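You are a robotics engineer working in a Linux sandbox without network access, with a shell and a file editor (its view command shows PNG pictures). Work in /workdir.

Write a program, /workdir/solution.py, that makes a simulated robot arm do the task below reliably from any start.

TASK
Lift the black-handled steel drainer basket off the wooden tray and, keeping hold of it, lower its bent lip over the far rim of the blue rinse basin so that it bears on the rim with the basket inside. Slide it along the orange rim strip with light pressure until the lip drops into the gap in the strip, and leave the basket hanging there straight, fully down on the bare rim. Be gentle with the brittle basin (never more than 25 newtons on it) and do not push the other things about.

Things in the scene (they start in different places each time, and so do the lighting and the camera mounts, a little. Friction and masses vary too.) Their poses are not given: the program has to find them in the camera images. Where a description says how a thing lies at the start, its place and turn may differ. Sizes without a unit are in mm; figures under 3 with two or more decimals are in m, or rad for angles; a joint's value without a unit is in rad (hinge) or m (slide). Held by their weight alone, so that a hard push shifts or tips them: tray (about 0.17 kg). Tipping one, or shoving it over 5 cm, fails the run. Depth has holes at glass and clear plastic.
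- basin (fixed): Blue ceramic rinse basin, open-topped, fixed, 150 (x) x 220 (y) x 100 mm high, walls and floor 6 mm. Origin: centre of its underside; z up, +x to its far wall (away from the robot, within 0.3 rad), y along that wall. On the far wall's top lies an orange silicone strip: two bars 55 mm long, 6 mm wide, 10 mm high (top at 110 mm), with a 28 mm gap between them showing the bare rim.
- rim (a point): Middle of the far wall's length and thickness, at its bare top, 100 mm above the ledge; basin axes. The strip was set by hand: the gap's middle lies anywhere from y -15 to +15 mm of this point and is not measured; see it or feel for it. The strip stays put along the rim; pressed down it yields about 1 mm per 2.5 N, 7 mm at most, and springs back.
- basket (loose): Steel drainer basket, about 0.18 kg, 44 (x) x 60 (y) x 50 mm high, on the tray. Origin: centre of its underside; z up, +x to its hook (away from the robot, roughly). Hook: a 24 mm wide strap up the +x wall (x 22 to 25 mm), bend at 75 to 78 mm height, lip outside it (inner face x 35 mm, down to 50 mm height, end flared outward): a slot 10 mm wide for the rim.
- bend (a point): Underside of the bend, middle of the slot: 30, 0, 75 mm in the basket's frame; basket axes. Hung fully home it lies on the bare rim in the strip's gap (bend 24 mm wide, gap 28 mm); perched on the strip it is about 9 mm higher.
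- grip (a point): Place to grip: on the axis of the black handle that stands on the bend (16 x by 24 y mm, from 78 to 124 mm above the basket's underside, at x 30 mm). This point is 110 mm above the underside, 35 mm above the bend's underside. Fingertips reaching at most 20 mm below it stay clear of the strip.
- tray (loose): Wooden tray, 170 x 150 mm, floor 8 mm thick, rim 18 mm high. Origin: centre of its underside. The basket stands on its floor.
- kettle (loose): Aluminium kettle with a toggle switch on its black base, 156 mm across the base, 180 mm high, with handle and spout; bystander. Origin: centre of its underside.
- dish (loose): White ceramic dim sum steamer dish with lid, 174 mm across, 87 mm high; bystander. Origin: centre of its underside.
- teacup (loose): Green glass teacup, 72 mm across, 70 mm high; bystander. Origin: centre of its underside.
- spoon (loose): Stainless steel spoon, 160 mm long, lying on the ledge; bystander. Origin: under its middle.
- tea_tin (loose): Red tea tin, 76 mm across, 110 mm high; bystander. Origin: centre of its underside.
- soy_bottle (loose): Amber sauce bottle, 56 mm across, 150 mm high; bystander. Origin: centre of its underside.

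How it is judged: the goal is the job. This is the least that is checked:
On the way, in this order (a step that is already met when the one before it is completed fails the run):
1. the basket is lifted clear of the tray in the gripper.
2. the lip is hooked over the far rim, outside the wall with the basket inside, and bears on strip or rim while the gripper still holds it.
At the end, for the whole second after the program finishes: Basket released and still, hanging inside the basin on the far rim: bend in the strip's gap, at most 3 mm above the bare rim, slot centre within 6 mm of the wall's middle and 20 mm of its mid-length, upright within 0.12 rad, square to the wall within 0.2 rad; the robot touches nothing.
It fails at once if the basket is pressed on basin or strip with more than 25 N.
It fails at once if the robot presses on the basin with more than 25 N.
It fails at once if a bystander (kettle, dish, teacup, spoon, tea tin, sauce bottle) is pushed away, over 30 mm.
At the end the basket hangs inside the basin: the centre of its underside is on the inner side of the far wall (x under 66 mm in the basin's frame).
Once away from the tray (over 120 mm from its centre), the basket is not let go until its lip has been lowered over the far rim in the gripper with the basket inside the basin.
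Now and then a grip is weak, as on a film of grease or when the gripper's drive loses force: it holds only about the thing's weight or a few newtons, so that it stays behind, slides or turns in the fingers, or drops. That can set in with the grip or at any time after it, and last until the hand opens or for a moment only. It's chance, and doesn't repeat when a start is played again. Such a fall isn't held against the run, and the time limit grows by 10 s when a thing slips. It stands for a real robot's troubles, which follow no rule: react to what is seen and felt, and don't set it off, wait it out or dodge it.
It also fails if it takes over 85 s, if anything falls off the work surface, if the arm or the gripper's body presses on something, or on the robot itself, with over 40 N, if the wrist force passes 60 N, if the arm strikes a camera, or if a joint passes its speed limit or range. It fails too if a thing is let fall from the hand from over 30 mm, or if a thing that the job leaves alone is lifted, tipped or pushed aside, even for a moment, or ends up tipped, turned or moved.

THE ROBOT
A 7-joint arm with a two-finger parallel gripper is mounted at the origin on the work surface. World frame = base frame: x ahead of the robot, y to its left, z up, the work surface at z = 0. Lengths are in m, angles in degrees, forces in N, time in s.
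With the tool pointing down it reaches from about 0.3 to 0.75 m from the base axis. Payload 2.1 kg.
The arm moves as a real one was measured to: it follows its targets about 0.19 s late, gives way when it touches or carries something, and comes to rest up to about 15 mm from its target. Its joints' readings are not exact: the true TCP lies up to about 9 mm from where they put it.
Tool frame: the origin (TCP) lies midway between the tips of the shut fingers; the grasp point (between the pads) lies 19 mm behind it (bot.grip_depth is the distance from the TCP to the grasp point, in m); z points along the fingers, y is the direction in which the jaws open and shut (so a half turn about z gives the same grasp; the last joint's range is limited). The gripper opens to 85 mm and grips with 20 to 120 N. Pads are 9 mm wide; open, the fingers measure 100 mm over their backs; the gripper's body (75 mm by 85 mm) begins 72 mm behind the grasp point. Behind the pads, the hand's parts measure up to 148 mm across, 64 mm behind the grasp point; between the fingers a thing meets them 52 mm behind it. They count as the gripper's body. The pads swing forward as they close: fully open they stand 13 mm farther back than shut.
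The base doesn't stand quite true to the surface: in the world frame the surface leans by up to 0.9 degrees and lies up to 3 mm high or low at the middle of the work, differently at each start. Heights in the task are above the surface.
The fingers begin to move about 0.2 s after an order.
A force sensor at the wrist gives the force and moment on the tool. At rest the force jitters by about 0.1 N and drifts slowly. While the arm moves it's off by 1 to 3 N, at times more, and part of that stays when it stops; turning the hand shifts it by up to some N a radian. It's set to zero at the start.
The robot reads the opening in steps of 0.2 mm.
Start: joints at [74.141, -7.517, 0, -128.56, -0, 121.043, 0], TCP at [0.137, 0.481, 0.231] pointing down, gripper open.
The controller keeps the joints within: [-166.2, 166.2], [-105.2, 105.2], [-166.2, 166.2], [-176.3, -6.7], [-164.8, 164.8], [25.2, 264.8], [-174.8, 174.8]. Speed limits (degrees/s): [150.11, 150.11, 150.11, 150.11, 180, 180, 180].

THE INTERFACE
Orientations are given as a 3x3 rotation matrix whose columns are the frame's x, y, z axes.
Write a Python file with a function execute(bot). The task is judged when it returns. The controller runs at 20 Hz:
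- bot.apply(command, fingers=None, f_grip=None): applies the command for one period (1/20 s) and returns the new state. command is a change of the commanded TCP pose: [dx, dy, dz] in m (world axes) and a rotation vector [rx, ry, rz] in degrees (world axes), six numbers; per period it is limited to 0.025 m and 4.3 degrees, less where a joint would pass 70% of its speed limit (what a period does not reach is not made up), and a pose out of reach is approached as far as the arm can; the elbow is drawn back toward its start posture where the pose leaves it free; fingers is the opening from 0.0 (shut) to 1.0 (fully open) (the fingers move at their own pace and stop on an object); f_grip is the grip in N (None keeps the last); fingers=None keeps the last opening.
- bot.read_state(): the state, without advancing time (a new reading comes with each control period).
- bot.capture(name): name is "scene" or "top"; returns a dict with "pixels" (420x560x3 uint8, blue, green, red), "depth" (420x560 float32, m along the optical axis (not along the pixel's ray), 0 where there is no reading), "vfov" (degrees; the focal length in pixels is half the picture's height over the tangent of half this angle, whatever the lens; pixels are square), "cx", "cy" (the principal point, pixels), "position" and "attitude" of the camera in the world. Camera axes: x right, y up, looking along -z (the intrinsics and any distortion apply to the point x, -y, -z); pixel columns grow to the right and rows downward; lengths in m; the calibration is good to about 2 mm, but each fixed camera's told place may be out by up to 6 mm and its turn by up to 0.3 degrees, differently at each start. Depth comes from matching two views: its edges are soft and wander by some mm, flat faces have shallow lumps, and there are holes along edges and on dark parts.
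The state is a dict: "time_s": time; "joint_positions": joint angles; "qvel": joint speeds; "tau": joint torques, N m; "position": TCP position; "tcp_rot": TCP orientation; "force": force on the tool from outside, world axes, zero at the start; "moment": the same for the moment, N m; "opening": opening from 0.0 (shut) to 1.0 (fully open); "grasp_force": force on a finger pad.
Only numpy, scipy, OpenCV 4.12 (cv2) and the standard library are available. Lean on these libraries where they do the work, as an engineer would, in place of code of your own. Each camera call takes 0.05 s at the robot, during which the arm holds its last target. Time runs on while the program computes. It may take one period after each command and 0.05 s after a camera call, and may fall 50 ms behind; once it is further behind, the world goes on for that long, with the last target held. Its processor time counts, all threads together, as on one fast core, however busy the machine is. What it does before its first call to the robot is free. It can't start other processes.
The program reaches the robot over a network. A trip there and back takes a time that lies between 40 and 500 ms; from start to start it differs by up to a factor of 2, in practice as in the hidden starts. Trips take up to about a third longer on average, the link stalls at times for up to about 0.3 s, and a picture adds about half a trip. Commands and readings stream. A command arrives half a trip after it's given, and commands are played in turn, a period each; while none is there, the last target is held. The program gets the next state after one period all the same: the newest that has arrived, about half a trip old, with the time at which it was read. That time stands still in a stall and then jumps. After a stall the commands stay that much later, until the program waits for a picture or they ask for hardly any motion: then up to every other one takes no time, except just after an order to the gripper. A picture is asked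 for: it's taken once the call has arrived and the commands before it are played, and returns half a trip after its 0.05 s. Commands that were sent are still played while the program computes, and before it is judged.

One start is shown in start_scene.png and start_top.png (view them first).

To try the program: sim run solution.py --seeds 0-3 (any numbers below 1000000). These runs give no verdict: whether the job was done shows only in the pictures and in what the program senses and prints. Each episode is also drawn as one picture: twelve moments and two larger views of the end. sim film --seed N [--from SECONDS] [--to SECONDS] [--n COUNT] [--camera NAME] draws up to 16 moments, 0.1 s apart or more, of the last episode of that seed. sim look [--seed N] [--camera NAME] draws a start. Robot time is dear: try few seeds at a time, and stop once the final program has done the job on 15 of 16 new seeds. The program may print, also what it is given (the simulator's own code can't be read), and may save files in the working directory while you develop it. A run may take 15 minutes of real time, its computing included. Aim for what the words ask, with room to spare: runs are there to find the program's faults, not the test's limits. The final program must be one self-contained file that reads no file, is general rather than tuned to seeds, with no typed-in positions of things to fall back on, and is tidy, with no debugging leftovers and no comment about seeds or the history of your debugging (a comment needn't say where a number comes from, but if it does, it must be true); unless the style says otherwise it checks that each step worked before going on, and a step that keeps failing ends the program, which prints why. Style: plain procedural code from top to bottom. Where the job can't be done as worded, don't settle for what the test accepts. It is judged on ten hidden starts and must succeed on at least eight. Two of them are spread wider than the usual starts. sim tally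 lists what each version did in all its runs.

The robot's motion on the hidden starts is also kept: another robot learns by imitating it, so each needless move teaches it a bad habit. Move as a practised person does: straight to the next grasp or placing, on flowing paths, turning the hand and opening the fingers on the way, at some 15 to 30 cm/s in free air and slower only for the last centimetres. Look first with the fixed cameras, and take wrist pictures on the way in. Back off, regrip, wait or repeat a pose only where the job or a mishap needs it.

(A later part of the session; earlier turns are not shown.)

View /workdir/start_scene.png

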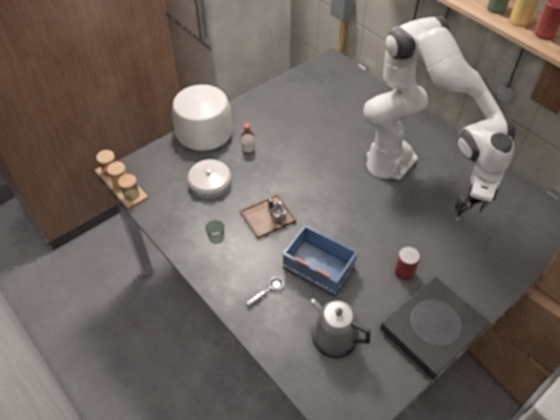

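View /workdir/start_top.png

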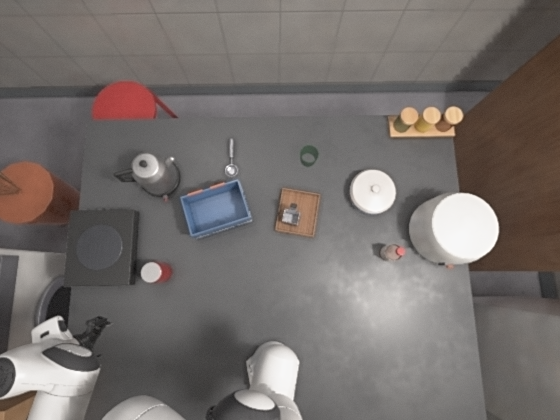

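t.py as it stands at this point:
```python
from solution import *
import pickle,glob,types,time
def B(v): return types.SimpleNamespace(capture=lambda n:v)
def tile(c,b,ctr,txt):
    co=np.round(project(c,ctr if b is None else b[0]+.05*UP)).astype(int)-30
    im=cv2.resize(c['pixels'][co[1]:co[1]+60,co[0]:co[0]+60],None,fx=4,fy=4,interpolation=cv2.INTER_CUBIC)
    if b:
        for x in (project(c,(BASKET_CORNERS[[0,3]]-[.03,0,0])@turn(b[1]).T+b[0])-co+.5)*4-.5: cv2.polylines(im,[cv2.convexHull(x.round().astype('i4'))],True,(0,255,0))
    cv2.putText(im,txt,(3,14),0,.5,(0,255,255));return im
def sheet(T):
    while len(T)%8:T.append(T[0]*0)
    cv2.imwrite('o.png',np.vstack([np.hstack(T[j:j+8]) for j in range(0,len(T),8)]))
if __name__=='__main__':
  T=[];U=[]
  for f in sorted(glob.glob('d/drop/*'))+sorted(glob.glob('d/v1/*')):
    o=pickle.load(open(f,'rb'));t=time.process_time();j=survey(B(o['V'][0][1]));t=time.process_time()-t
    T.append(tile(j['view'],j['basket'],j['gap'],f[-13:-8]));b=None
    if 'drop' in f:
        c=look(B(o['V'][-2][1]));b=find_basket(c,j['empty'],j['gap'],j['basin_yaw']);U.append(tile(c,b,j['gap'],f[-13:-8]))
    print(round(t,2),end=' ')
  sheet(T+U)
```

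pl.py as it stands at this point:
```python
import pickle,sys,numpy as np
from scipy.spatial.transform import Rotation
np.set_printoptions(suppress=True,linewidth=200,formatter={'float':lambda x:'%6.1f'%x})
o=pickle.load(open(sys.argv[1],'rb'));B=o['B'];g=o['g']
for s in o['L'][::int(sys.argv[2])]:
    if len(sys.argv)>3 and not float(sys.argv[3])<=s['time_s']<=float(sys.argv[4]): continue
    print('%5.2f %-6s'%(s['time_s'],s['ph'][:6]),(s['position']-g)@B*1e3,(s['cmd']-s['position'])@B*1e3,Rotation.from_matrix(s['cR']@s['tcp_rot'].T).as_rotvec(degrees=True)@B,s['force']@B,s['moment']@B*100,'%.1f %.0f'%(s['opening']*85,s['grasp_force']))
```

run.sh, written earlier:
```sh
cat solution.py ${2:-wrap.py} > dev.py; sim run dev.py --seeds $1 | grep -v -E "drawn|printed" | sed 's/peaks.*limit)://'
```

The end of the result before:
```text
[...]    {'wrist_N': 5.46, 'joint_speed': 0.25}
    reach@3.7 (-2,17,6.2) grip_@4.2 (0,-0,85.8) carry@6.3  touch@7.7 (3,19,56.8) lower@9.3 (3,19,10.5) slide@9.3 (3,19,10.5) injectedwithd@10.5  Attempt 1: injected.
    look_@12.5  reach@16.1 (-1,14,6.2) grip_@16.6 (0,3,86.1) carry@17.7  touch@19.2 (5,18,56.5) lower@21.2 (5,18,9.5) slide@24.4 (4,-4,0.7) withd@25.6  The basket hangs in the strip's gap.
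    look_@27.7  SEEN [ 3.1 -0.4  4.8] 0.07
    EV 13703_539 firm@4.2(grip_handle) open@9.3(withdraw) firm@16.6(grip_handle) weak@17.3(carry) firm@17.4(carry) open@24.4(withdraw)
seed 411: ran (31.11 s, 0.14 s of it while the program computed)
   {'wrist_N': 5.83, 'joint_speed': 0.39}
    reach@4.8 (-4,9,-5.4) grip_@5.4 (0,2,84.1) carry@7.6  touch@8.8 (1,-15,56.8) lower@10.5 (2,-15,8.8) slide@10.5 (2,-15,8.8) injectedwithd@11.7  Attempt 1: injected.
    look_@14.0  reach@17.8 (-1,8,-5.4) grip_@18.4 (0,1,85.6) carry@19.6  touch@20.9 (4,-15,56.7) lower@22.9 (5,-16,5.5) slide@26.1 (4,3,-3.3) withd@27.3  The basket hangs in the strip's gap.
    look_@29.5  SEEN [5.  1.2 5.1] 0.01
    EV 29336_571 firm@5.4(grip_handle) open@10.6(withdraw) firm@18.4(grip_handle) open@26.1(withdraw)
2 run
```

```bash
cd /workdir; cat > u4.py <<'E'
from t import *
T=[]
for k in '86186_323 86186_518 74403_288 48589_542 70888_504 13703_539 29336_571 29138_371 48589_182 70888_189'.split():
    o=pickle.load(open(f'd/r_{k}.pkl','rb'));j=survey(B(o['V'][0][1]));r=[]
    x,y=np.mgrid[.035:-.06:190j,.095:-.095:380j];P=j['gap']+np.stack([x,y,0*x+.008],-1)@j['axes'].T
    for c in o['V'][0][1],o['V'][-1][1]: r.append(cv2.remap(c['pixels'],project(c,P).astype('f4'),None,cv2.INTER_CUBIC))
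    im=np.vstack(r);cv2.putText(im,k,(3,14),0,.5,(0,255,255))
    for u in(162,218):im[::4,u]=(0,255,0)
    T.append(im)
cv2.imwrite('o.png',np.vstack([np.hstack(T[:5]),np.hstack(T[5:])]))
E
python3 u4.py; sim run solution.py --seeds 1000-1015 > final.log; grep -v -E "drawn|printed" final.log | sed 's/peaks.*limit)://'
python3 - <<'E'
import cv2,re,numpy as np
T=[]
for n,f in re.findall(r'seed (\d+) drawn, picture: (\S+)',open('final.log').read()):
    im=cv2.imread(f)[675:,600:];m=(im[...,0].astype(int)-im[...,2]>22).astype('u1');_,l,s,c=cv2.connectedComponentsWithStats(m);u,v=c[1+s[1:,4].argmax()].astype(int)
    t=cv2.resize(im[v-38:v+37,u-48:u+32],None,fx=5.5,fy=5.5,interpolation=cv2.INTER_CUBIC);cv2.putText(t,n,(3,20),0,.7,(0,255,0));T.append(t)
cv2.imwrite('o2.png',np.vstack([np.hstack(T[j:j+4]) for j in range(0,16,4)]))
E
```

View /workdir/o.png

View /workdir/o2.png

```text
seed 1000: ran (16.72 s, 0.06 s of it while the program computed)
   {'wrist_N': 7.91, 'joint_speed': 0.31}
    The basket hangs in the strip's gap.
seed 1001: ran (16.92 s, 0.07 s of it while the program computed)
   {'wrist_N': 7.71, 'joint_speed': 0.36}
    The basket hangs in the strip's gap.
seed 1002: ran (16.65 s, 0.06 s of it while the program computed)
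   {'wrist_N': 6.1, 'joint_speed': 0.29}
    The basket hangs in the strip's gap.
seed 1003: ran (15.97 s, 0.08 s of it while the program computed)
   {'wrist_N': 6.68, 'joint_speed': 0.34}
    The basket hangs in the strip's gap.
seed 1004: ran (15.58 s)
   {'wrist_N': 6.81, 'joint_speed': 0.31}
    The basket hangs in the strip's gap.
seed 1005: ran (14.92 s, 0.05 s of it while the program computed)
   {'wrist_N': 6.47, 'joint_speed': 0.31}
    The basket hangs in the strip's gap.
seed 1006: ran (16.92 s)
   {'wrist_N': 5.99, 'joint_speed': 0.29}
    The basket hangs in the strip's gap.
seed 1007: ran (17.07 s, 0.05 s of it while the program computed)
   {'wrist_N': 6.41, 'joint_speed': 0.31}
    The basket hangs in the strip's gap.
seed 1008: ran (19.63 s, 0.06 s of it while the program computed)
   {'wrist_N': 6.53, 'joint_speed': 0.29}
    Attempt 1: the grip went weak.
    The basket hangs in the strip's gap.
seed 1009: ran (15.68 s, 0.06 s of it while the program computed)
   {'wrist_N': 6.23, 'joint_speed': 0.26}
    The basket hangs in the strip's gap.
seed 1010: ran (31.22 s, 0.06 s of it while the program computed)
   {'wrist_N': 6.59, 'joint_speed': 0.27}
    Attempt 1: the bend did not catch in the gap.
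    The basket hangs in the strip's gap.
seed 1011: ran (16.62 s, 0.06 s of it while the program computed)
   {'wrist_N': 6.63, 'joint_speed': 0.37}
    The basket hangs in the strip's gap.
seed 1012: ran (16.1 s)
   {'wrist_N': 6.52, 'joint_speed': 0.36}
    The basket hangs in the strip's gap.
seed 1013: ran (16.1 s)
   {'wrist_N': 7.33, 'joint_speed': 0.36}
    The basket hangs in the strip's gap.
seed 1014: ran (16.47 s, 0.06 s of it while the program computed)
   {'wrist_N': 6.47, 'joint_speed': 0.26}
    The basket hangs in the strip's gap.
seed 1015: ran (16.83 s)
   {'wrist_N': 7.9, 'joint_speed': 0.32}
    The basket hangs in the strip's gap.
16 run
```

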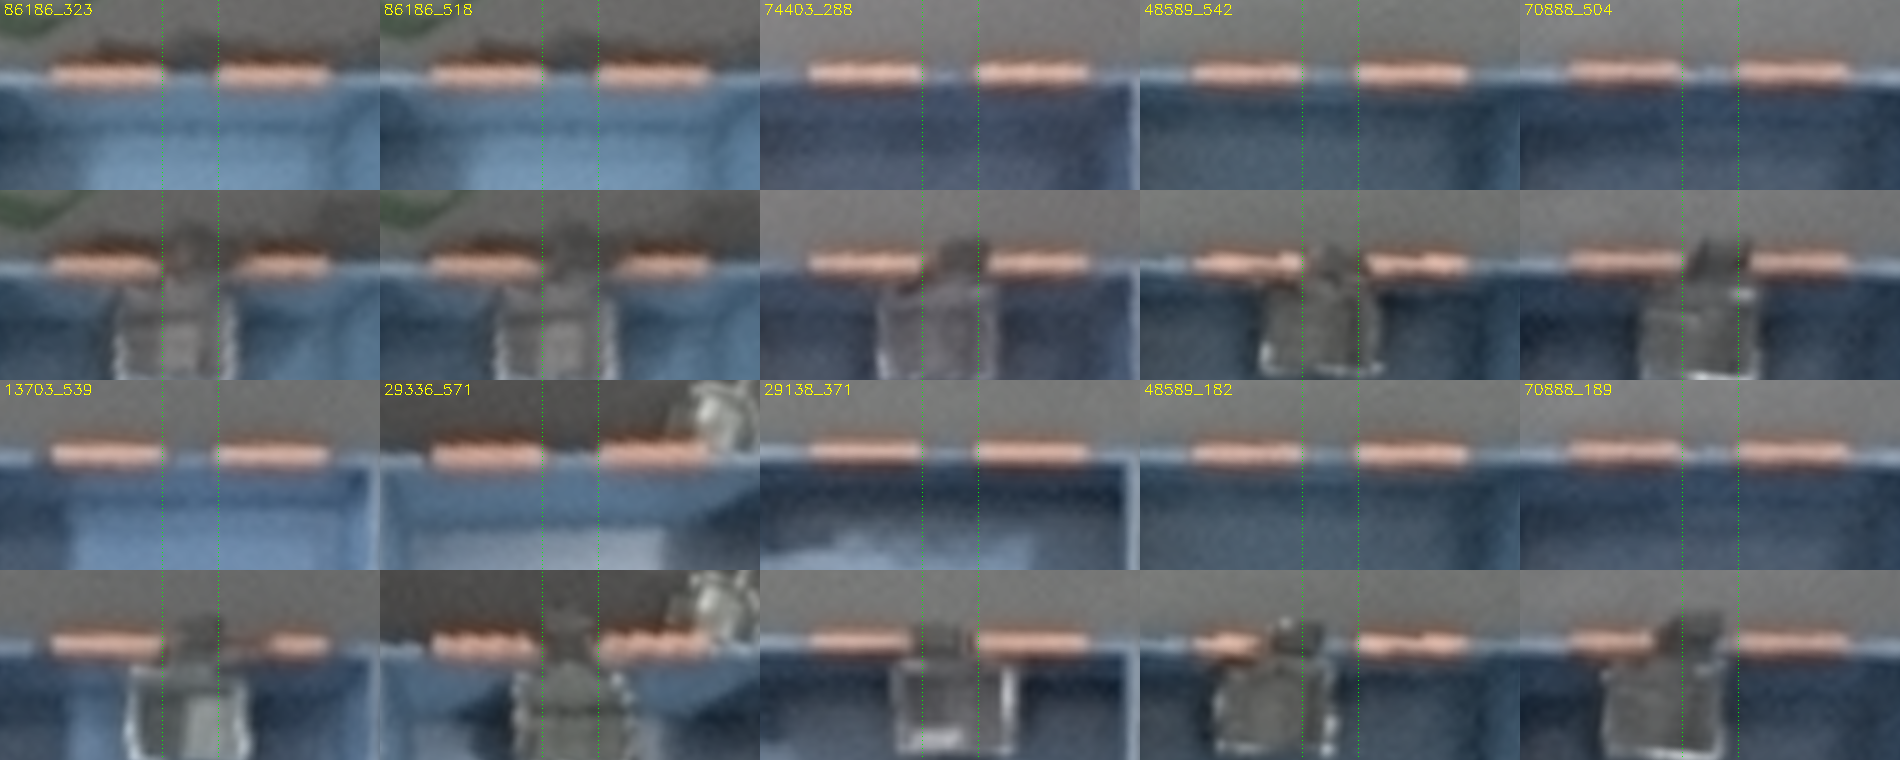

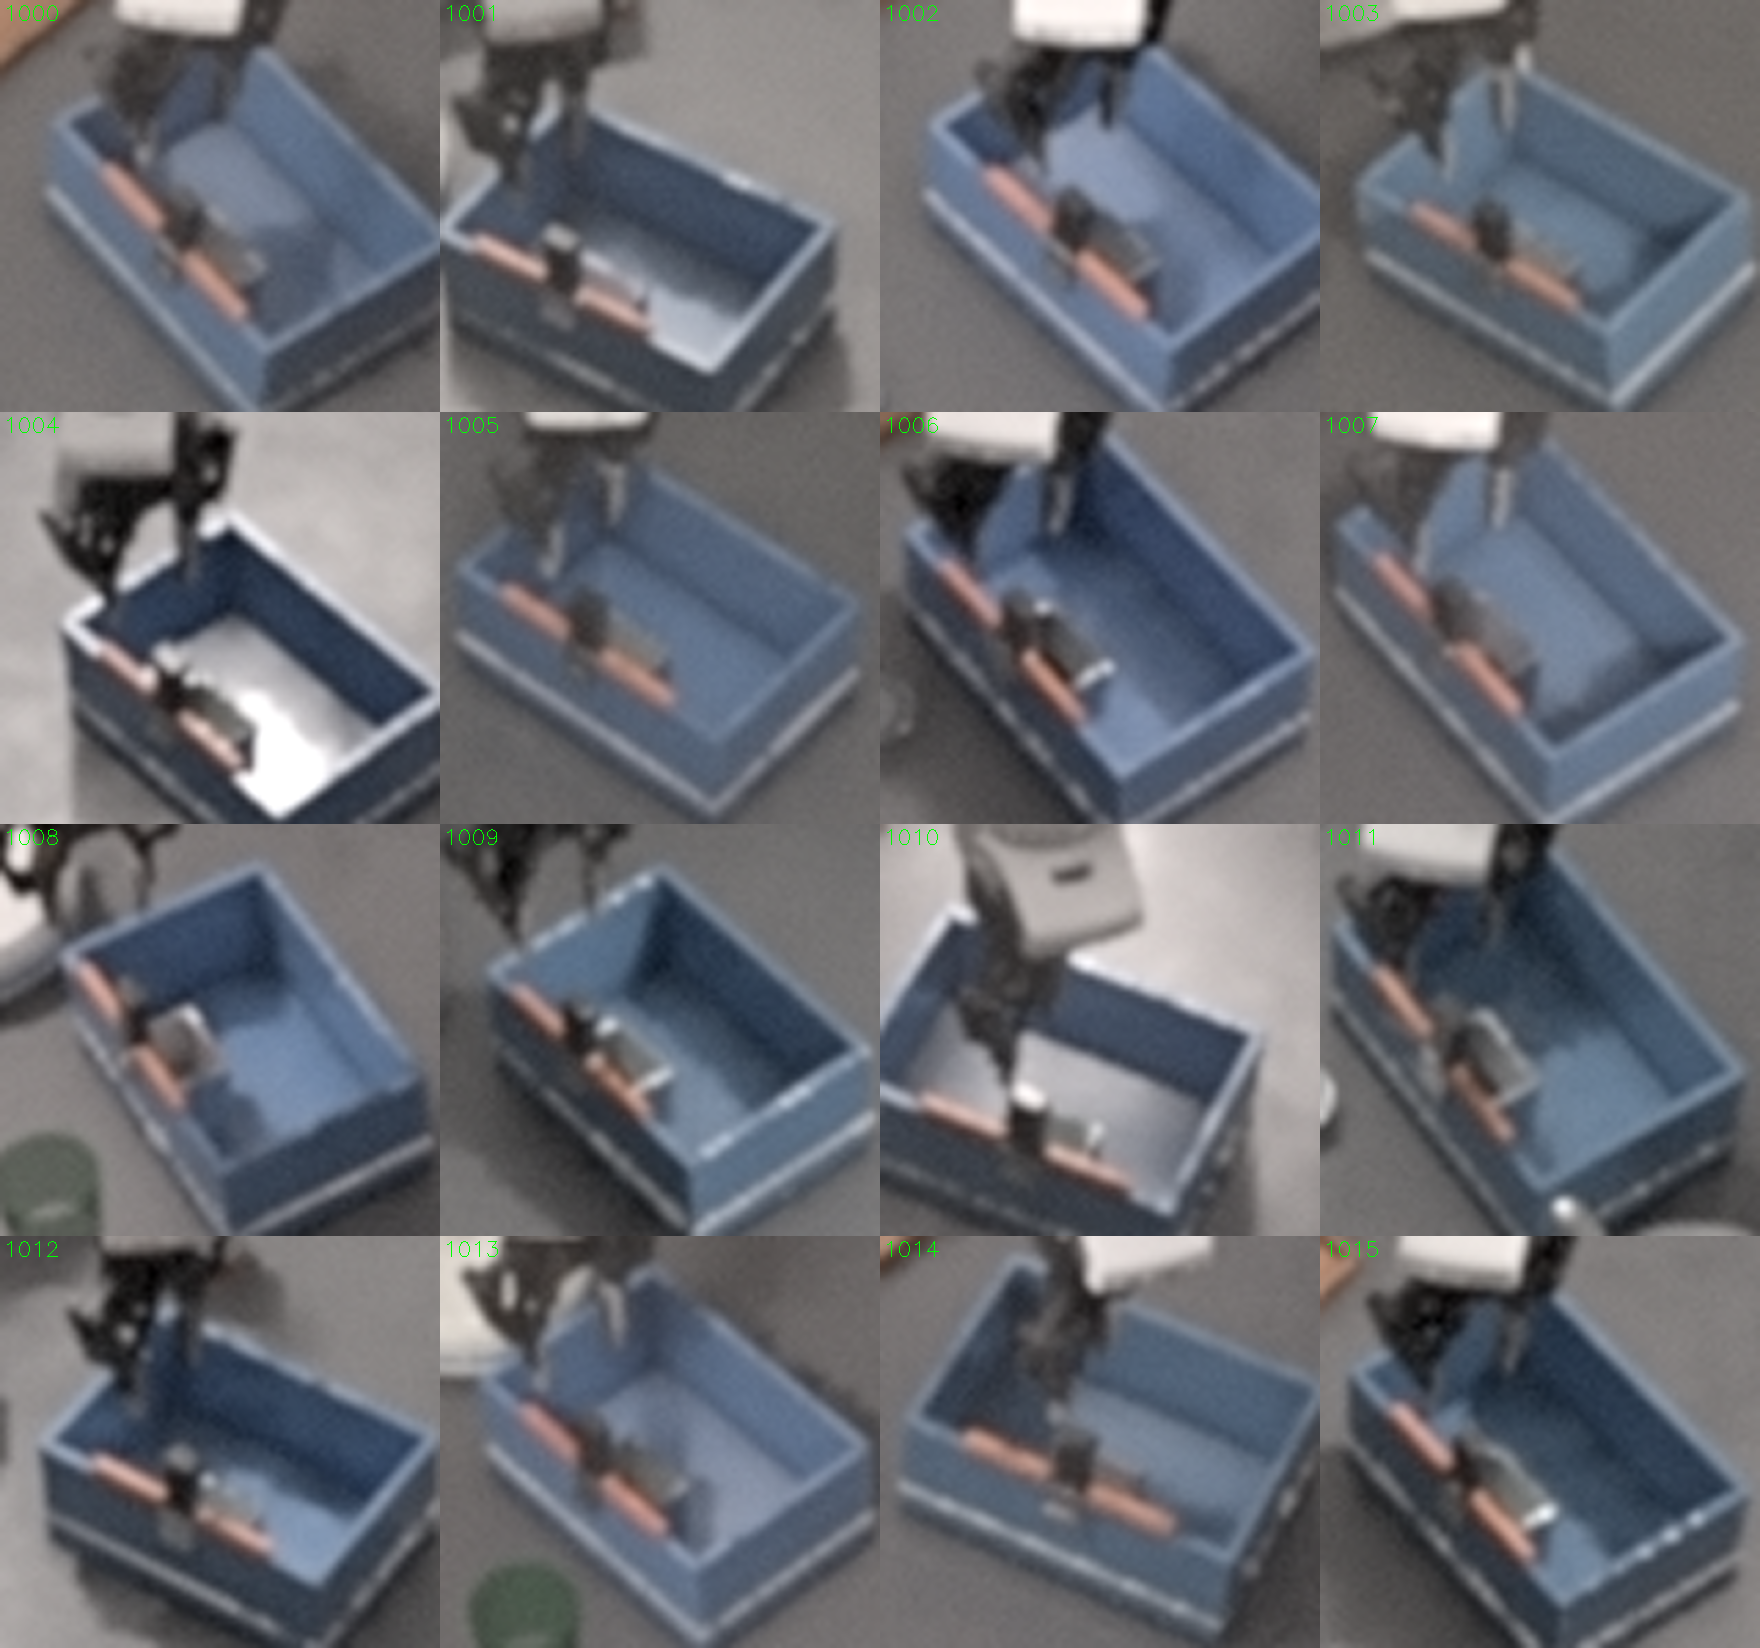

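```bash
cd /workdir; cp $(grep "seed 1010 drawn" final.log | awk '{print $NF}') o.png; sh run.sh 1010; sim tally | tail -8; grep -n -E "print|open\(|seed|pickle" solution.py; for n in $(grep -oE "^(def )?[A-Za-z_]+( =|\()" solution.py | sed -E 's/def //;s/( =|\()//'); do [ $(grep -cw $n solution.py) -lt 2 ] && echo once: $n; done; wc -l solution.py
```

View /workdir/o.png

```text
seed 1010: ran (41.23 s, 0.14 s of it while the program computed)
   {'wrist_N': 7.03, 'joint_speed': 0.27}
    reach@4.8 (-4,6,3.6) grip_@5.3 (0,-0,86.6) carry@7.7  touch@8.9 (-1,-18,57.4) lower@10.2 (0,-18,20.8) slide@13.9 (2,22,9.9) the bend did not catch in the gapwithd@15.2  Attempt 1: the bend did not catch in the gap.
    look_@17.0  reach@20.3 (-4,10,3.6) grip_@20.9 (0,-2,86.4) carry@21.6  the basket slipped out of the fingerswithd@22.2  Attempt 2: the basket slipped out of the fingers.
    look_@23.9  reach@27.3 (-4,10,3.6) grip_@27.9 (0,-2,86.4) carry@29.0  touch@30.7 (5,19,57.0) lower@32.7 (6,19,4.1) slide@36.2 (5,-2,-4.4) withd@37.7  The basket hangs in the strip's gap.
    look_@39.4  SEEN [ 1.1 -0.5  4.9] 0.01
    EV 77632_759 firm@5.3(grip_handle) open@13.9(withdraw) firm@20.9(grip_handle) weak@21.1(carry) empty@21.6(carry) open@21.7(withdraw) firm@27.9(grip_handle) open@36.3(withdraw)
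1 run
version 12, dev.py: 2 runs, on seeds 404-405; peak wrist force 8 N, highest fall 0 mm, largest shift of a thing to be left alone 0 mm
version 13, dev.py: 2 runs, on seeds 406-407; peak wrist force 4 N, highest fall 35 mm, largest shift of a thing to be left alone 0 mm
version 14, dev.py: 2 runs, on seeds 408-409; peak wrist force 8 N, highest fall 0 mm, largest shift of a thing to be left alone 0 mm
version 15, dev.py: 2 runs, on seeds 406-407; peak wrist force 8 N, highest fall 0 mm, largest shift of a thing to be left alone 0 mm
version 16, dev.py: 2 runs, on seeds 408-409; peak wrist force 9 N, highest fall 0 mm, largest shift of a thing to be left alone 0 mm
version 17, dev.py: 2 runs, on seeds 410-411; peak wrist force 6 N, highest fall 0 mm, largest shift of a thing to be left alone 0 mm
version 18, solution.py as it stands: 16 runs, on seeds 1000-1015; peak wrist force 8 N, highest fall 0 mm, largest shift of a thing to be left alone 0 mm
version 19, dev.py: 1 runs, on seeds 1010; peak wrist force 7 N, highest fall 0 mm, largest shift of a thing to be left alone 0 mm
352:        print("The wrist was not made out from above; reaching without that correction.")
551:        print("Stopped: the basin's strip and the basket on its tray were not both found.")
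567:            print("The basket hangs in the strip's gap.")
570:        print(f"Attempt {attempt}: {trouble}.")
572:            print("Stopped: no attempts or time left.")
576:            print(f"Stopped: {trouble}.")
once: execute
577 solution.py
```

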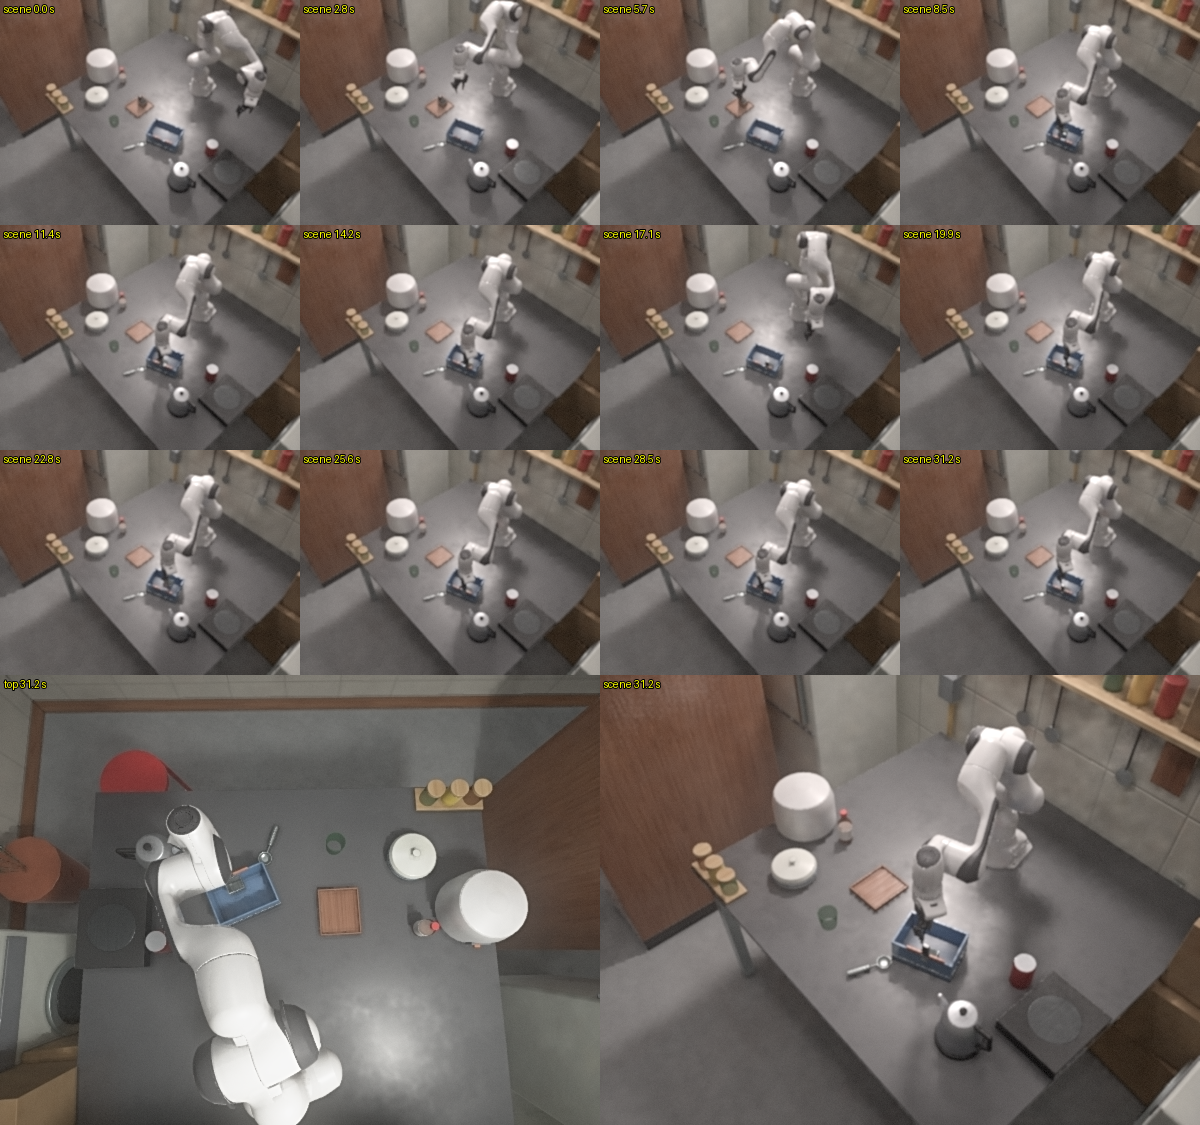

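```bash
cd /workdir; python3 pl.py d/r_77632_759.pkl 1 7.7 10.8 | cut -c1-57,81-;python3 pl.py d/r_77632_759.pkl 3 10.8 14.5 | cut -c1-57,81-
python3 - <<'E'
import pickle,glob,numpy as np
for f in sorted(glob.glob('d/r_*')+glob.glob('d/v2/*')):
    L=pickle.load(open(f,'rb'))['L'];i=[k for k,x in enumerate(L) if x['ph']=='lower_lip']
    if not i: continue
    i=i[0];a=i
    while L[a-1]['ph']=='touch_wall':a-=1
    F=np.array([x['force'][2] for x in L]);z=np.median(F[a+4:i-2]);w=[k for k,x in enumerate(L) if k>i and x['opening']>.25][0]
    print(f[-13:-4],'zero %.1f late %.1f | lowering med %.1f max %.1f sd %.1f| empty %.1f'%(z,np.median(F[i-10:i])-z,np.median(F[i:i+18])-z,F[i:i+18].max()-z,F[i:i+18].std(),np.median(F[w:w+5])-z))
E
```

```text
 7.72 touch_ [ -29.2  -10.4   89.6] [  14.3   -4.0  -15.0] [   2.1    1.5   -3.2] [  -3.9  -11.6   -5.2] 14.9 63
 7.77 touch_ [ -28.1  -10.8   83.3] [  14.5   -3.6   -8.6] [   1.3    2.3   -2.2] [  -6.1  -11.1   -8.1] 14.9 63
 7.80 touch_ [ -27.5  -11.2   78.7] [  15.1   -3.2   -4.1] [   1.8    1.1   -2.0] [  -6.1  -10.2   -7.7] 14.9 63
 7.87 touch_ [ -26.4  -12.0   71.4] [  15.3   -2.4    3.2] [   2.7    1.0   -2.6] [  -8.3  -12.8   -5.4] 14.9 63
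 7.92 touch_ [ -25.8  -12.5   67.8] [  15.9   -1.9    6.8] [   2.6    1.6   -2.9] [  -9.1  -10.6   -7.5] 14.9 63
 7.97 touch_ [ -25.0  -12.9   65.6] [  16.4   -1.5    9.0] [   2.7    1.7   -2.3] [  -7.1   -7.9   -6.4] 14.9 63
 8.02 touch_ [ -24.2  -13.1   65.2] [  16.8   -1.3    9.4] [   2.2    2.0   -2.5] [  -7.5   -6.3   -7.6] 14.9 63
 8.05 touch_ [ -23.4  -13.2   65.4] [  17.2   -1.2    9.4] [   2.1    1.2   -1.9] [  -6.2   -6.9   -6.2] 14.9 63
 8.10 touch_ [ -21.8  -13.3   66.3] [  17.0   -1.0    8.8] [   2.3    2.0   -2.1] [  -7.1  -10.2   -5.1] 14.9 63
 8.17 touch_ [ -19.6  -13.6   67.9] [  16.0   -0.8    7.4] [   2.9    2.2   -1.5] [  -7.7  -10.3   -6.3] 14.9 63
 8.22 touch_ [ -17.9  -13.7   69.0] [  15.6   -0.7    6.3] [   2.4    1.9   -1.2] [  -7.0   -8.7   -7.4] 14.9 63
 8.27 touch_ [ -16.4  -13.9   69.9] [  15.2   -0.5    5.4] [   2.2    1.5   -1.0] [  -7.0   -8.4   -8.1] 14.9 63
 8.32 touch_ [ -14.6  -14.0   70.6] [  14.7   -0.3    4.6] [   2.3    1.9   -1.9] [  -7.1   -7.0   -9.2] 14.9 63
 8.37 touch_ [ -13.4  -14.1   70.9] [  14.8   -0.2    4.1] [   2.1    1.5   -1.9] [  -5.0   -9.0   -6.0] 14.9 63
 8.41 touch_ [ -12.2  -14.2   71.1] [  14.8   -0.2    3.8] [   2.5    1.8   -1.8] [  -6.5   -6.3   -7.4] 14.9 63
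 8.47 touch_ [ -10.2  -14.3   71.2] [  14.1   -0.1    3.6] [   2.1    1.8   -1.2] [  -5.9   -5.7   -5.6] 14.9 63
 8.53 touch_ [  -8.8  -14.3   71.0] [  13.9   -0.1    3.5] [   2.4    2.4   -1.6] [  -4.9   -5.7   -7.2] 14.9 63
 8.57 touch_ [  -7.6  -14.3   70.9] [  14.0   -0.1    3.5] [   2.0    2.0   -2.0] [  -6.2   -5.7   -7.2] 14.9 63
 8.62 touch_ [  -5.9  -14.3   70.5] [  13.5   -0.1    3.6] [   2.3    1.5   -1.4] [  -6.9   -4.1   -8.3] 14.9 63
 8.66 touch_ [  -5.0  -14.3   70.3] [  13.8   -0.1    3.7] [   1.9    1.4   -2.0] [  -6.4   -4.3   -5.4] 14.9 63
 8.72 touch_ [  -3.0  -14.3   69.9] [  13.2   -0.1    4.0] [   2.0    2.1   -1.4] [  -7.0   -5.4   -6.8] 14.9 63
 8.77 touch_ [  -1.8  -14.3   69.7] [  13.2   -0.0    4.1] [   2.6    1.8   -1.8] [  -6.6   -6.6   -8.1] 14.9 63
 8.82 touch_ [  -0.4  -14.4   69.4] [  13.0   -0.0    4.3] [   2.1    1.6   -2.1] [  -6.9   -6.2   -8.0] 14.9 63
 8.87 touch_ [   0.6  -14.4   69.0] [  13.3   -0.0    4.6] [   0.7    1.4   -1.5] [  -5.6   58.9  -11.4] 14.9 62
 8.91 lower_ [   0.8  -14.3   68.6] [   8.1   -0.0    5.1] [   0.7    1.4   -1.2] [  -7.0   55.1  -10.0] 14.9 62
 8.95 lower_ [   0.9  -14.4   68.1] [   7.8   -0.0    3.3] [   0.9    1.8   -1.0] [  -5.4   63.1  -11.8] 14.9 62
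 9.02 lower_ [   1.3  -14.4   67.6] [   7.3    0.1    1.5] [   0.4    1.9   -1.2] [  -4.6   80.2  -11.6] 14.9 62
 9.07 lower_ [   1.5  -14.4   67.4] [   6.9    0.1   -0.5] [  -0.1    1.8   -1.0] [  -3.7   92.9  -14.5] 14.9 62
 9.12 lower_ [   1.6  -14.5   67.1] [   6.5    0.1   -2.4] [   0.4    1.9   -0.9] [  -2.7   76.9  -12.9] 14.9 62
 9.17 lower_ [   1.5  -14.6   66.7] [   6.4    0.2   -4.3] [   0.6    1.8   -1.1] [  -3.4   61.0  -13.2] 14.9 62
 9.22 lower_ [   1.4  -14.6   66.4] [   6.4    0.3   -6.2] [   0.7    1.7   -1.1] [  -6.9   44.8  -11.3] 14.9 63
 9.27 lower_ [   1.2  -14.7   65.7] [   6.5    0.3   -7.8] [   1.5    2.0   -0.7] [  -7.6   21.1   -6.8] 14.9 63
 9.32 lower_ [   1.0  -14.7   64.8] [   6.7    0.3   -9.1] [   2.7    1.6   -1.2] [  -7.2   -7.7   -5.6] 14.9 63
 9.36 lower_ [   0.8  -14.7   63.8] [   7.0    0.3  -10.4] [   2.5    2.1   -0.9] [  -5.6   -8.2   -7.4] 14.9 63
 9.41 lower_ [   0.8  -14.6   62.3] [   7.2    0.2  -11.2] [   2.4    2.0   -0.9] [  -6.9   -7.4   -6.9] 14.9 63
 9.46 lower_ [   1.0  -14.6   60.6] [   7.1    0.2  -11.7] [   2.5    1.7   -2.1] [  -6.1   -8.1   -6.6] 14.9 63
 9.52 lower_ [   1.2  -14.5   58.3] [   7.0    0.2  -11.6] [   2.4    2.0   -1.1] [  -6.4    6.4   -7.0] 14.9 63
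 9.57 lower_ [   1.3  -14.5   56.1] [   7.0    0.2  -11.6] [   2.0    1.5   -1.1] [  -5.6    9.3   -7.4] 14.9 63
 9.62 lower_ [   1.4  -14.6   53.4] [   6.9    0.2  -11.2] [   1.1    1.4   -1.4] [  -7.3   18.2   -9.9] 14.9 63
 9.67 lower_ [   1.5  -14.6   51.4] [   6.9    0.3  -11.5] [   1.6    1.8   -1.2] [  -7.5   23.3   -8.8] 14.9 63
 9.72 lower_ [   1.5  -14.7   48.7] [   6.8    0.3  -11.0] [   1.8    1.7   -1.1] [  -8.6   27.5   -9.2] 14.9 63
 9.76 lower_ [   1.6  -14.7   47.1] [   6.8    0.4  -11.7] [   1.5    1.7   -1.4] [  -6.7   30.3   -9.9] 14.9 63
 9.82 lower_ [   1.6  -14.8   44.4] [   6.7    0.4  -11.2] [   1.6    1.8   -1.2] [  -7.6   33.9  -10.3] 14.9 63
 9.87 lower_ [   1.6  -14.9   42.1] [   6.7    0.5  -11.2] [   0.8    1.8   -1.1] [  -5.6   29.8   -9.8] 14.9 63
 9.91 lower_ [   1.8  -14.9   40.3] [   6.5    0.5  -11.5] [   0.7    2.3   -0.8] [   1.3   42.8  -16.0] 14.9 62
 9.97 lower_ [   1.8  -14.9   38.4] [   6.3    0.5  -11.5] [   1.0    2.4   -0.7] [   0.8   29.7  -19.1] 14.9 62
10.01 lower_ [   2.0  -14.9   37.1] [   6.2    0.5  -11.8] [   0.7    2.1    0.7] [   2.9   44.7  -24.3] 14.9 61
10.07 lower_ [   2.0  -14.8   35.2] [   6.1    0.4  -11.4] [   0.6    2.0    1.5] [   5.4   51.4  -26.7] 14.9 61
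10.12 lower_ [   2.1  -14.7   33.8] [   5.9    0.3  -11.3] [   0.7    1.8    2.7] [  -0.8   59.9  -30.9] 14.9 61
10.17 lower_ [   2.2  -14.7   32.9] [   5.6    0.3  -11.6] [   0.7    2.1    3.6] [   4.7   72.1  -33.8] 14.9 61
10.22 lower_ [   2.3  -14.8   32.5] [   5.5    0.4   -9.0] [   0.1    1.9    4.6] [  15.7   77.8  -35.9] 14.9 60
10.28 slide_ [   2.3  -14.8   32.2] [   5.3    1.2   -8.5] [  -0.1    2.0    5.4] [  11.1   84.6  -40.7] 14.9 60
10.30 slide_ [   2.4  -14.8   32.1] [   5.0    2.0   -7.9] [  -0.4    2.0    5.4] [  10.8   87.6  -40.6] 14.9 60
10.36 slide_ [   2.4  -14.9   31.8] [   4.7    2.9   -7.2] [  -0.1    2.4    6.1] [  13.3   90.6  -44.8] 14.9 60
10.41 slide_ [   2.5  -14.9   31.6] [   4.4    3.7   -6.6] [  -0.5    2.3    5.9] [  15.3   89.6  -44.4] 14.9 60
10.47 slide_ [   2.5  -14.8   31.6] [   4.1    4.5   -6.1] [  -0.2    1.8    5.0] [   2.6   83.6  -44.4] 14.9 60
10.49 slide_ [   2.5  -14.8   31.6] [   3.9    5.2   -5.7] [  -0.1    1.7    5.0] [  -0.9   83.6  -42.3] 14.9 60
10.57 slide_ [   2.5  -14.8   31.6] [   3.6    6.0   -5.4] [   0.2    1.4    4.8] [ -14.7   81.9  -42.1] 14.9 60
10.62 slide_ [   2.5  -14.7   31.6] [   3.4    6.7   -5.0] [   0.1    0.8    4.7] [ -23.5   81.8  -39.9] 14.9 60
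10.67 slide_ [   2.5  -14.6   31.6] [   3.1    7.5   -4.7] [   0.0    0.7    4.5] [ -34.5   77.6  -40.0] 14.9 60
10.72 slide_ [   2.5  -14.6   31.6] [   2.9    8.2   -4.4] [  -0.3    0.2    4.5] [ -43.0   76.2  -42.1] 14.9 60
10.77 slide_ [   2.5  -14.5   31.6] [   2.7    8.9   -4.1] [  -0.1    0.1    4.4] [ -54.9   77.0  -39.3] 14.9 60
10.87 slide_ [   2.5  -14.4   31.5] [   2.3   10.4   -3.5] [   0.1   -0.8    4.6] [ -75.6   75.3  -40.6] 14.9 60
11.02 slide_ [   2.6  -14.2   31.5] [   1.6   12.6   -2.6] [   0.2   -1.7    4.1] [-103.5   72.1  -39.4] 14.9 60
11.17 slide_ [   2.8  -11.3   30.4] [   1.1   12.1   -1.3] [   0.8   -1.1    3.5] [ -86.5   48.7  -24.1] 14.7 63
11.30 slide_ [   2.9   -8.7   29.4] [   1.0   11.9   -0.7] [   2.2   -1.0    0.0] [ -82.1   -2.8  -32.8] 14.7 62
11.44 slide_ [   3.0   -6.4   28.2] [   1.3   12.0   -0.4] [   2.5   -1.2   -0.5] [ -93.3   -6.8  -33.6] 14.7 62
11.62 slide_ [   3.0   -4.5   27.5] [   1.7   12.5   -0.7] [   2.8   -1.3   -1.0] [ -98.3   -9.9  -33.5] 14.7 62
11.77 slide_ [   3.0   -2.5   27.0] [   2.1   12.9   -1.4] [   3.0   -1.0   -1.0] [-101.4  -13.8  -34.4] 14.7 62
11.90 slide_ [   3.1   -0.4   26.4] [   2.5   13.3   -2.1] [   3.0   -1.2   -0.5] [ -99.9  -12.1  -34.2] 14.7 62
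11.93 slide_ [   3.1    0.1   26.3] [   2.8   14.3   -2.7] [   3.2   -1.3   -0.8] [ -98.9  -12.1  -36.2] 14.7 62
12.20 slide_ [   3.2    4.4   24.8] [   2.9   11.6   -1.7] [   2.5   -0.8   -0.4] [ -94.7   -5.8  -36.0] 14.7 62
12.37 slide_ [   3.3    5.7   24.2] [   3.2   12.7   -2.1] [   2.7   -1.0   -0.4] [ -96.8   -2.3  -35.3] 14.7 62
12.52 slide_ [   3.3    6.7   23.8] [   3.5   14.1   -2.7] [   2.4   -1.1   -0.6] [ -96.2   -0.6  -36.8] 14.7 62
12.68 slide_ [   3.4    8.5   23.0] [   3.7   14.8   -3.0] [   2.1   -1.5   -0.1] [ -95.1    1.5  -33.7] 14.7 62
12.82 slide_ [   3.4   10.6   22.4] [   3.9   15.0   -3.1] [   2.1   -1.3    0.1] [-105.2   12.1  -33.6] 14.7 62
12.97 slide_ [   3.5   12.6   22.2] [   4.0   15.5   -3.6] [   1.8   -1.7    0.8] [-109.0   15.4  -33.2] 14.7 62
13.12 slide_ [   3.5   14.6   22.0] [   4.0   15.8   -3.9] [   1.6   -1.7    0.8] [-110.8   24.4  -33.3] 14.7 62
13.27 slide_ [   3.6   16.8   21.8] [   3.9   16.0   -4.1] [   1.6   -1.0    1.4] [-113.4   25.8  -33.5] 14.7 62
13.42 slide_ [   3.6   19.1   21.7] [   3.9   16.1   -4.2] [   1.3   -1.9    2.1] [-114.5   31.5  -32.1] 14.7 62
13.57 slide_ [   3.6   21.4   21.6] [   3.7   16.2   -4.2] [   1.6   -1.8    1.7] [-115.8   32.5  -33.3] 14.7 62
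13.72 slide_ [   3.7   23.7   21.5] [   3.6   16.3   -4.3] [   1.3   -1.7    2.0] [-117.4   32.9  -32.3] 14.7 62
13.86 slide_ [   3.7   25.9   21.5] [   3.5   16.5   -4.3] [   1.4   -1.8    1.7] [-119.1   32.4  -31.8] 14.7 62
14.02 withdr [   3.7   28.4   21.5] [   3.4   14.1   -4.3] [   0.7   -1.8    1.6] [-119.6   33.0  -33.4] 14.7 62
14.17 withdr [   3.8   30.7   21.4] [   3.4   11.7   -4.2] [   1.4   -1.8    2.2] [-117.5   32.9  -31.9] 14.7 62
14.32 withdr [   3.8   32.7   21.4] [   3.4    9.8   -4.2] [   1.7    0.5    1.9] [ -10.3   20.6  -14.8] 16.1 19
14.47 withdr [   4.5   37.6   19.8] [   2.4    4.3   -1.0] [   2.2    1.3    0.3] [  -3.9   -3.2   -6.3] 38.0 0
03056_344 zero -1.3 late 0.1 | lowering med 0.7 max 1.4 sd 0.3| empty 1.4
03977_350 zero -2.4 late 0.1 | lowering med 0.8 max 1.4 sd 0.4| empty 2.6
04275_351 zero -1.8 late 0.1 | lowering med 0.3 max 0.9 sd 0.3| empty 1.9
13703_539 zero -1.6 late 0.1 | lowering med 0.3 max 0.8 sd 0.3| empty 1.7
19194_339 zero -1.8 late 0.0 | lowering med 0.5 max 1.2 sd 0.3| empty 1.9
29138_371 zero -2.1 late -0.0 | lowering med 0.5 max 1.1 sd 0.3| empty 1.8
29336_571 zero -2.0 late -0.0 | lowering med 0.3 max 1.1 sd 0.3| empty 1.9
46160_345 zero -2.4 late 0.3 | lowering med 0.5 max 1.2 sd 0.3| empty 2.3
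48589_542 zero -2.0 late 0.1 | lowering med 0.9 max 1.8 sd 0.4| empty 2.2
48796_350 zero -1.5 late 0.0 | lowering med 0.5 max 1.1 sd 0.3| empty 1.7
56341_502 zero -1.9 late 0.0 | lowering med 0.4 max 0.6 sd 0.3| empty 2.1
58758_501 zero -1.6 late 0.1 | lowering med 0.5 max 0.9 sd 0.3| empty 1.7
58930_326 zero -2.1 late 0.1 | lowering med 0.7 max 1.2 sd 0.4| empty 2.1
70888_504 zero -1.8 late 0.4 | lowering med 0.6 max 1.2 sd 0.4| empty 1.6
74403_288 zero -1.6 late 0.0 | lowering med 0.4 max 1.3 sd 0.2| empty 1.4
74403_353 zero -1.6 late 0.0 | lowering med 0.5 max 1.0 sd 0.3| empty 1.6
76057_326 zero -2.1 late 0.0 | lowering med 0.6 max 1.0 sd 0.2| empty 2.2
77632_759 zero -1.8 late 0.1 | lowering med 0.7 max 1.2 sd 0.3| empty 2.0
77851_356 zero -2.1 late 0.0 | lowering med 0.6 max 0.9 sd 0.2| empty 2.0
82335_331 zero -2.0 late 0.1 | lowering med 0.3 max 0.5 sd 0.2| empty 1.9
86186_323 zero -1.6 late 0.2 | lowering med 0.2 max 0.9 sd 0.3| empty 1.5
86186_518 zero -1.9 late 0.2 | lowering med 0.9 max 1.5 sd 0.4| empty 2.0
19139_284 zero -2.4 late 0.3 | lowering med 0.6 max 1.0 sd 0.3| empty 2.6
19588_339 zero -1.9 late 0.2 | lowering med 0.3 max 0.7 sd 0.3| empty 1.9
21666_357 zero -1.5 late 0.2 | lowering med 1.0 max 1.6 sd 0.3| empty 1.5
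25062_310 zero -2.5 late 0.2 | lowering med 0.6 max 1.3 sd 0.3| empty 2.4
38999_288 zero -2.4 late 0.1 | lowering med 0.1 max 0.6 sd 0.4| empty 2.3
39571_293 zero -1.9 late -0.0 | lowering med 0.6 max 1.0 sd 0.3| empty 1.8
42594_283 zero -1.5 late 0.1 | lowering med -0.0 max 0.5 sd 0.2| empty 1.2
53018_292 zero -1.8 late -0.0 | lowering med 0.7 max 1.2 sd 0.3| empty 1.8
55519_289 zero -1.9 late 0.1 | lowering med 0.5 max 0.9 sd 0.2| empty 2.1
68789_283 zero -1.7 late 0.2 | lowering med 0.5 max 0.9 sd 0.2| empty 1.8
71537_291 zero -1.6 late 0.1 | lowering med 0.5 max 1.1 sd 0.3| empty 1.4
86584_317 zero -1.8 late -0.1 | lowering med 1.1 max 1.7 sd 0.4| empty 1.7
89522_277 zero -1.7 late 0.1 | lowering med 0.8 max 1.1 sd 0.3| empty 1.6
93762_288 zero -1.5 late 0.1 | lowering med 0.1 max 0.7 sd 0.4| empty 1.7
95250_285 zero -2.4 late 0.2 | lowering med 0.8 max 1.4 sd 0.4| empty 2.6
```

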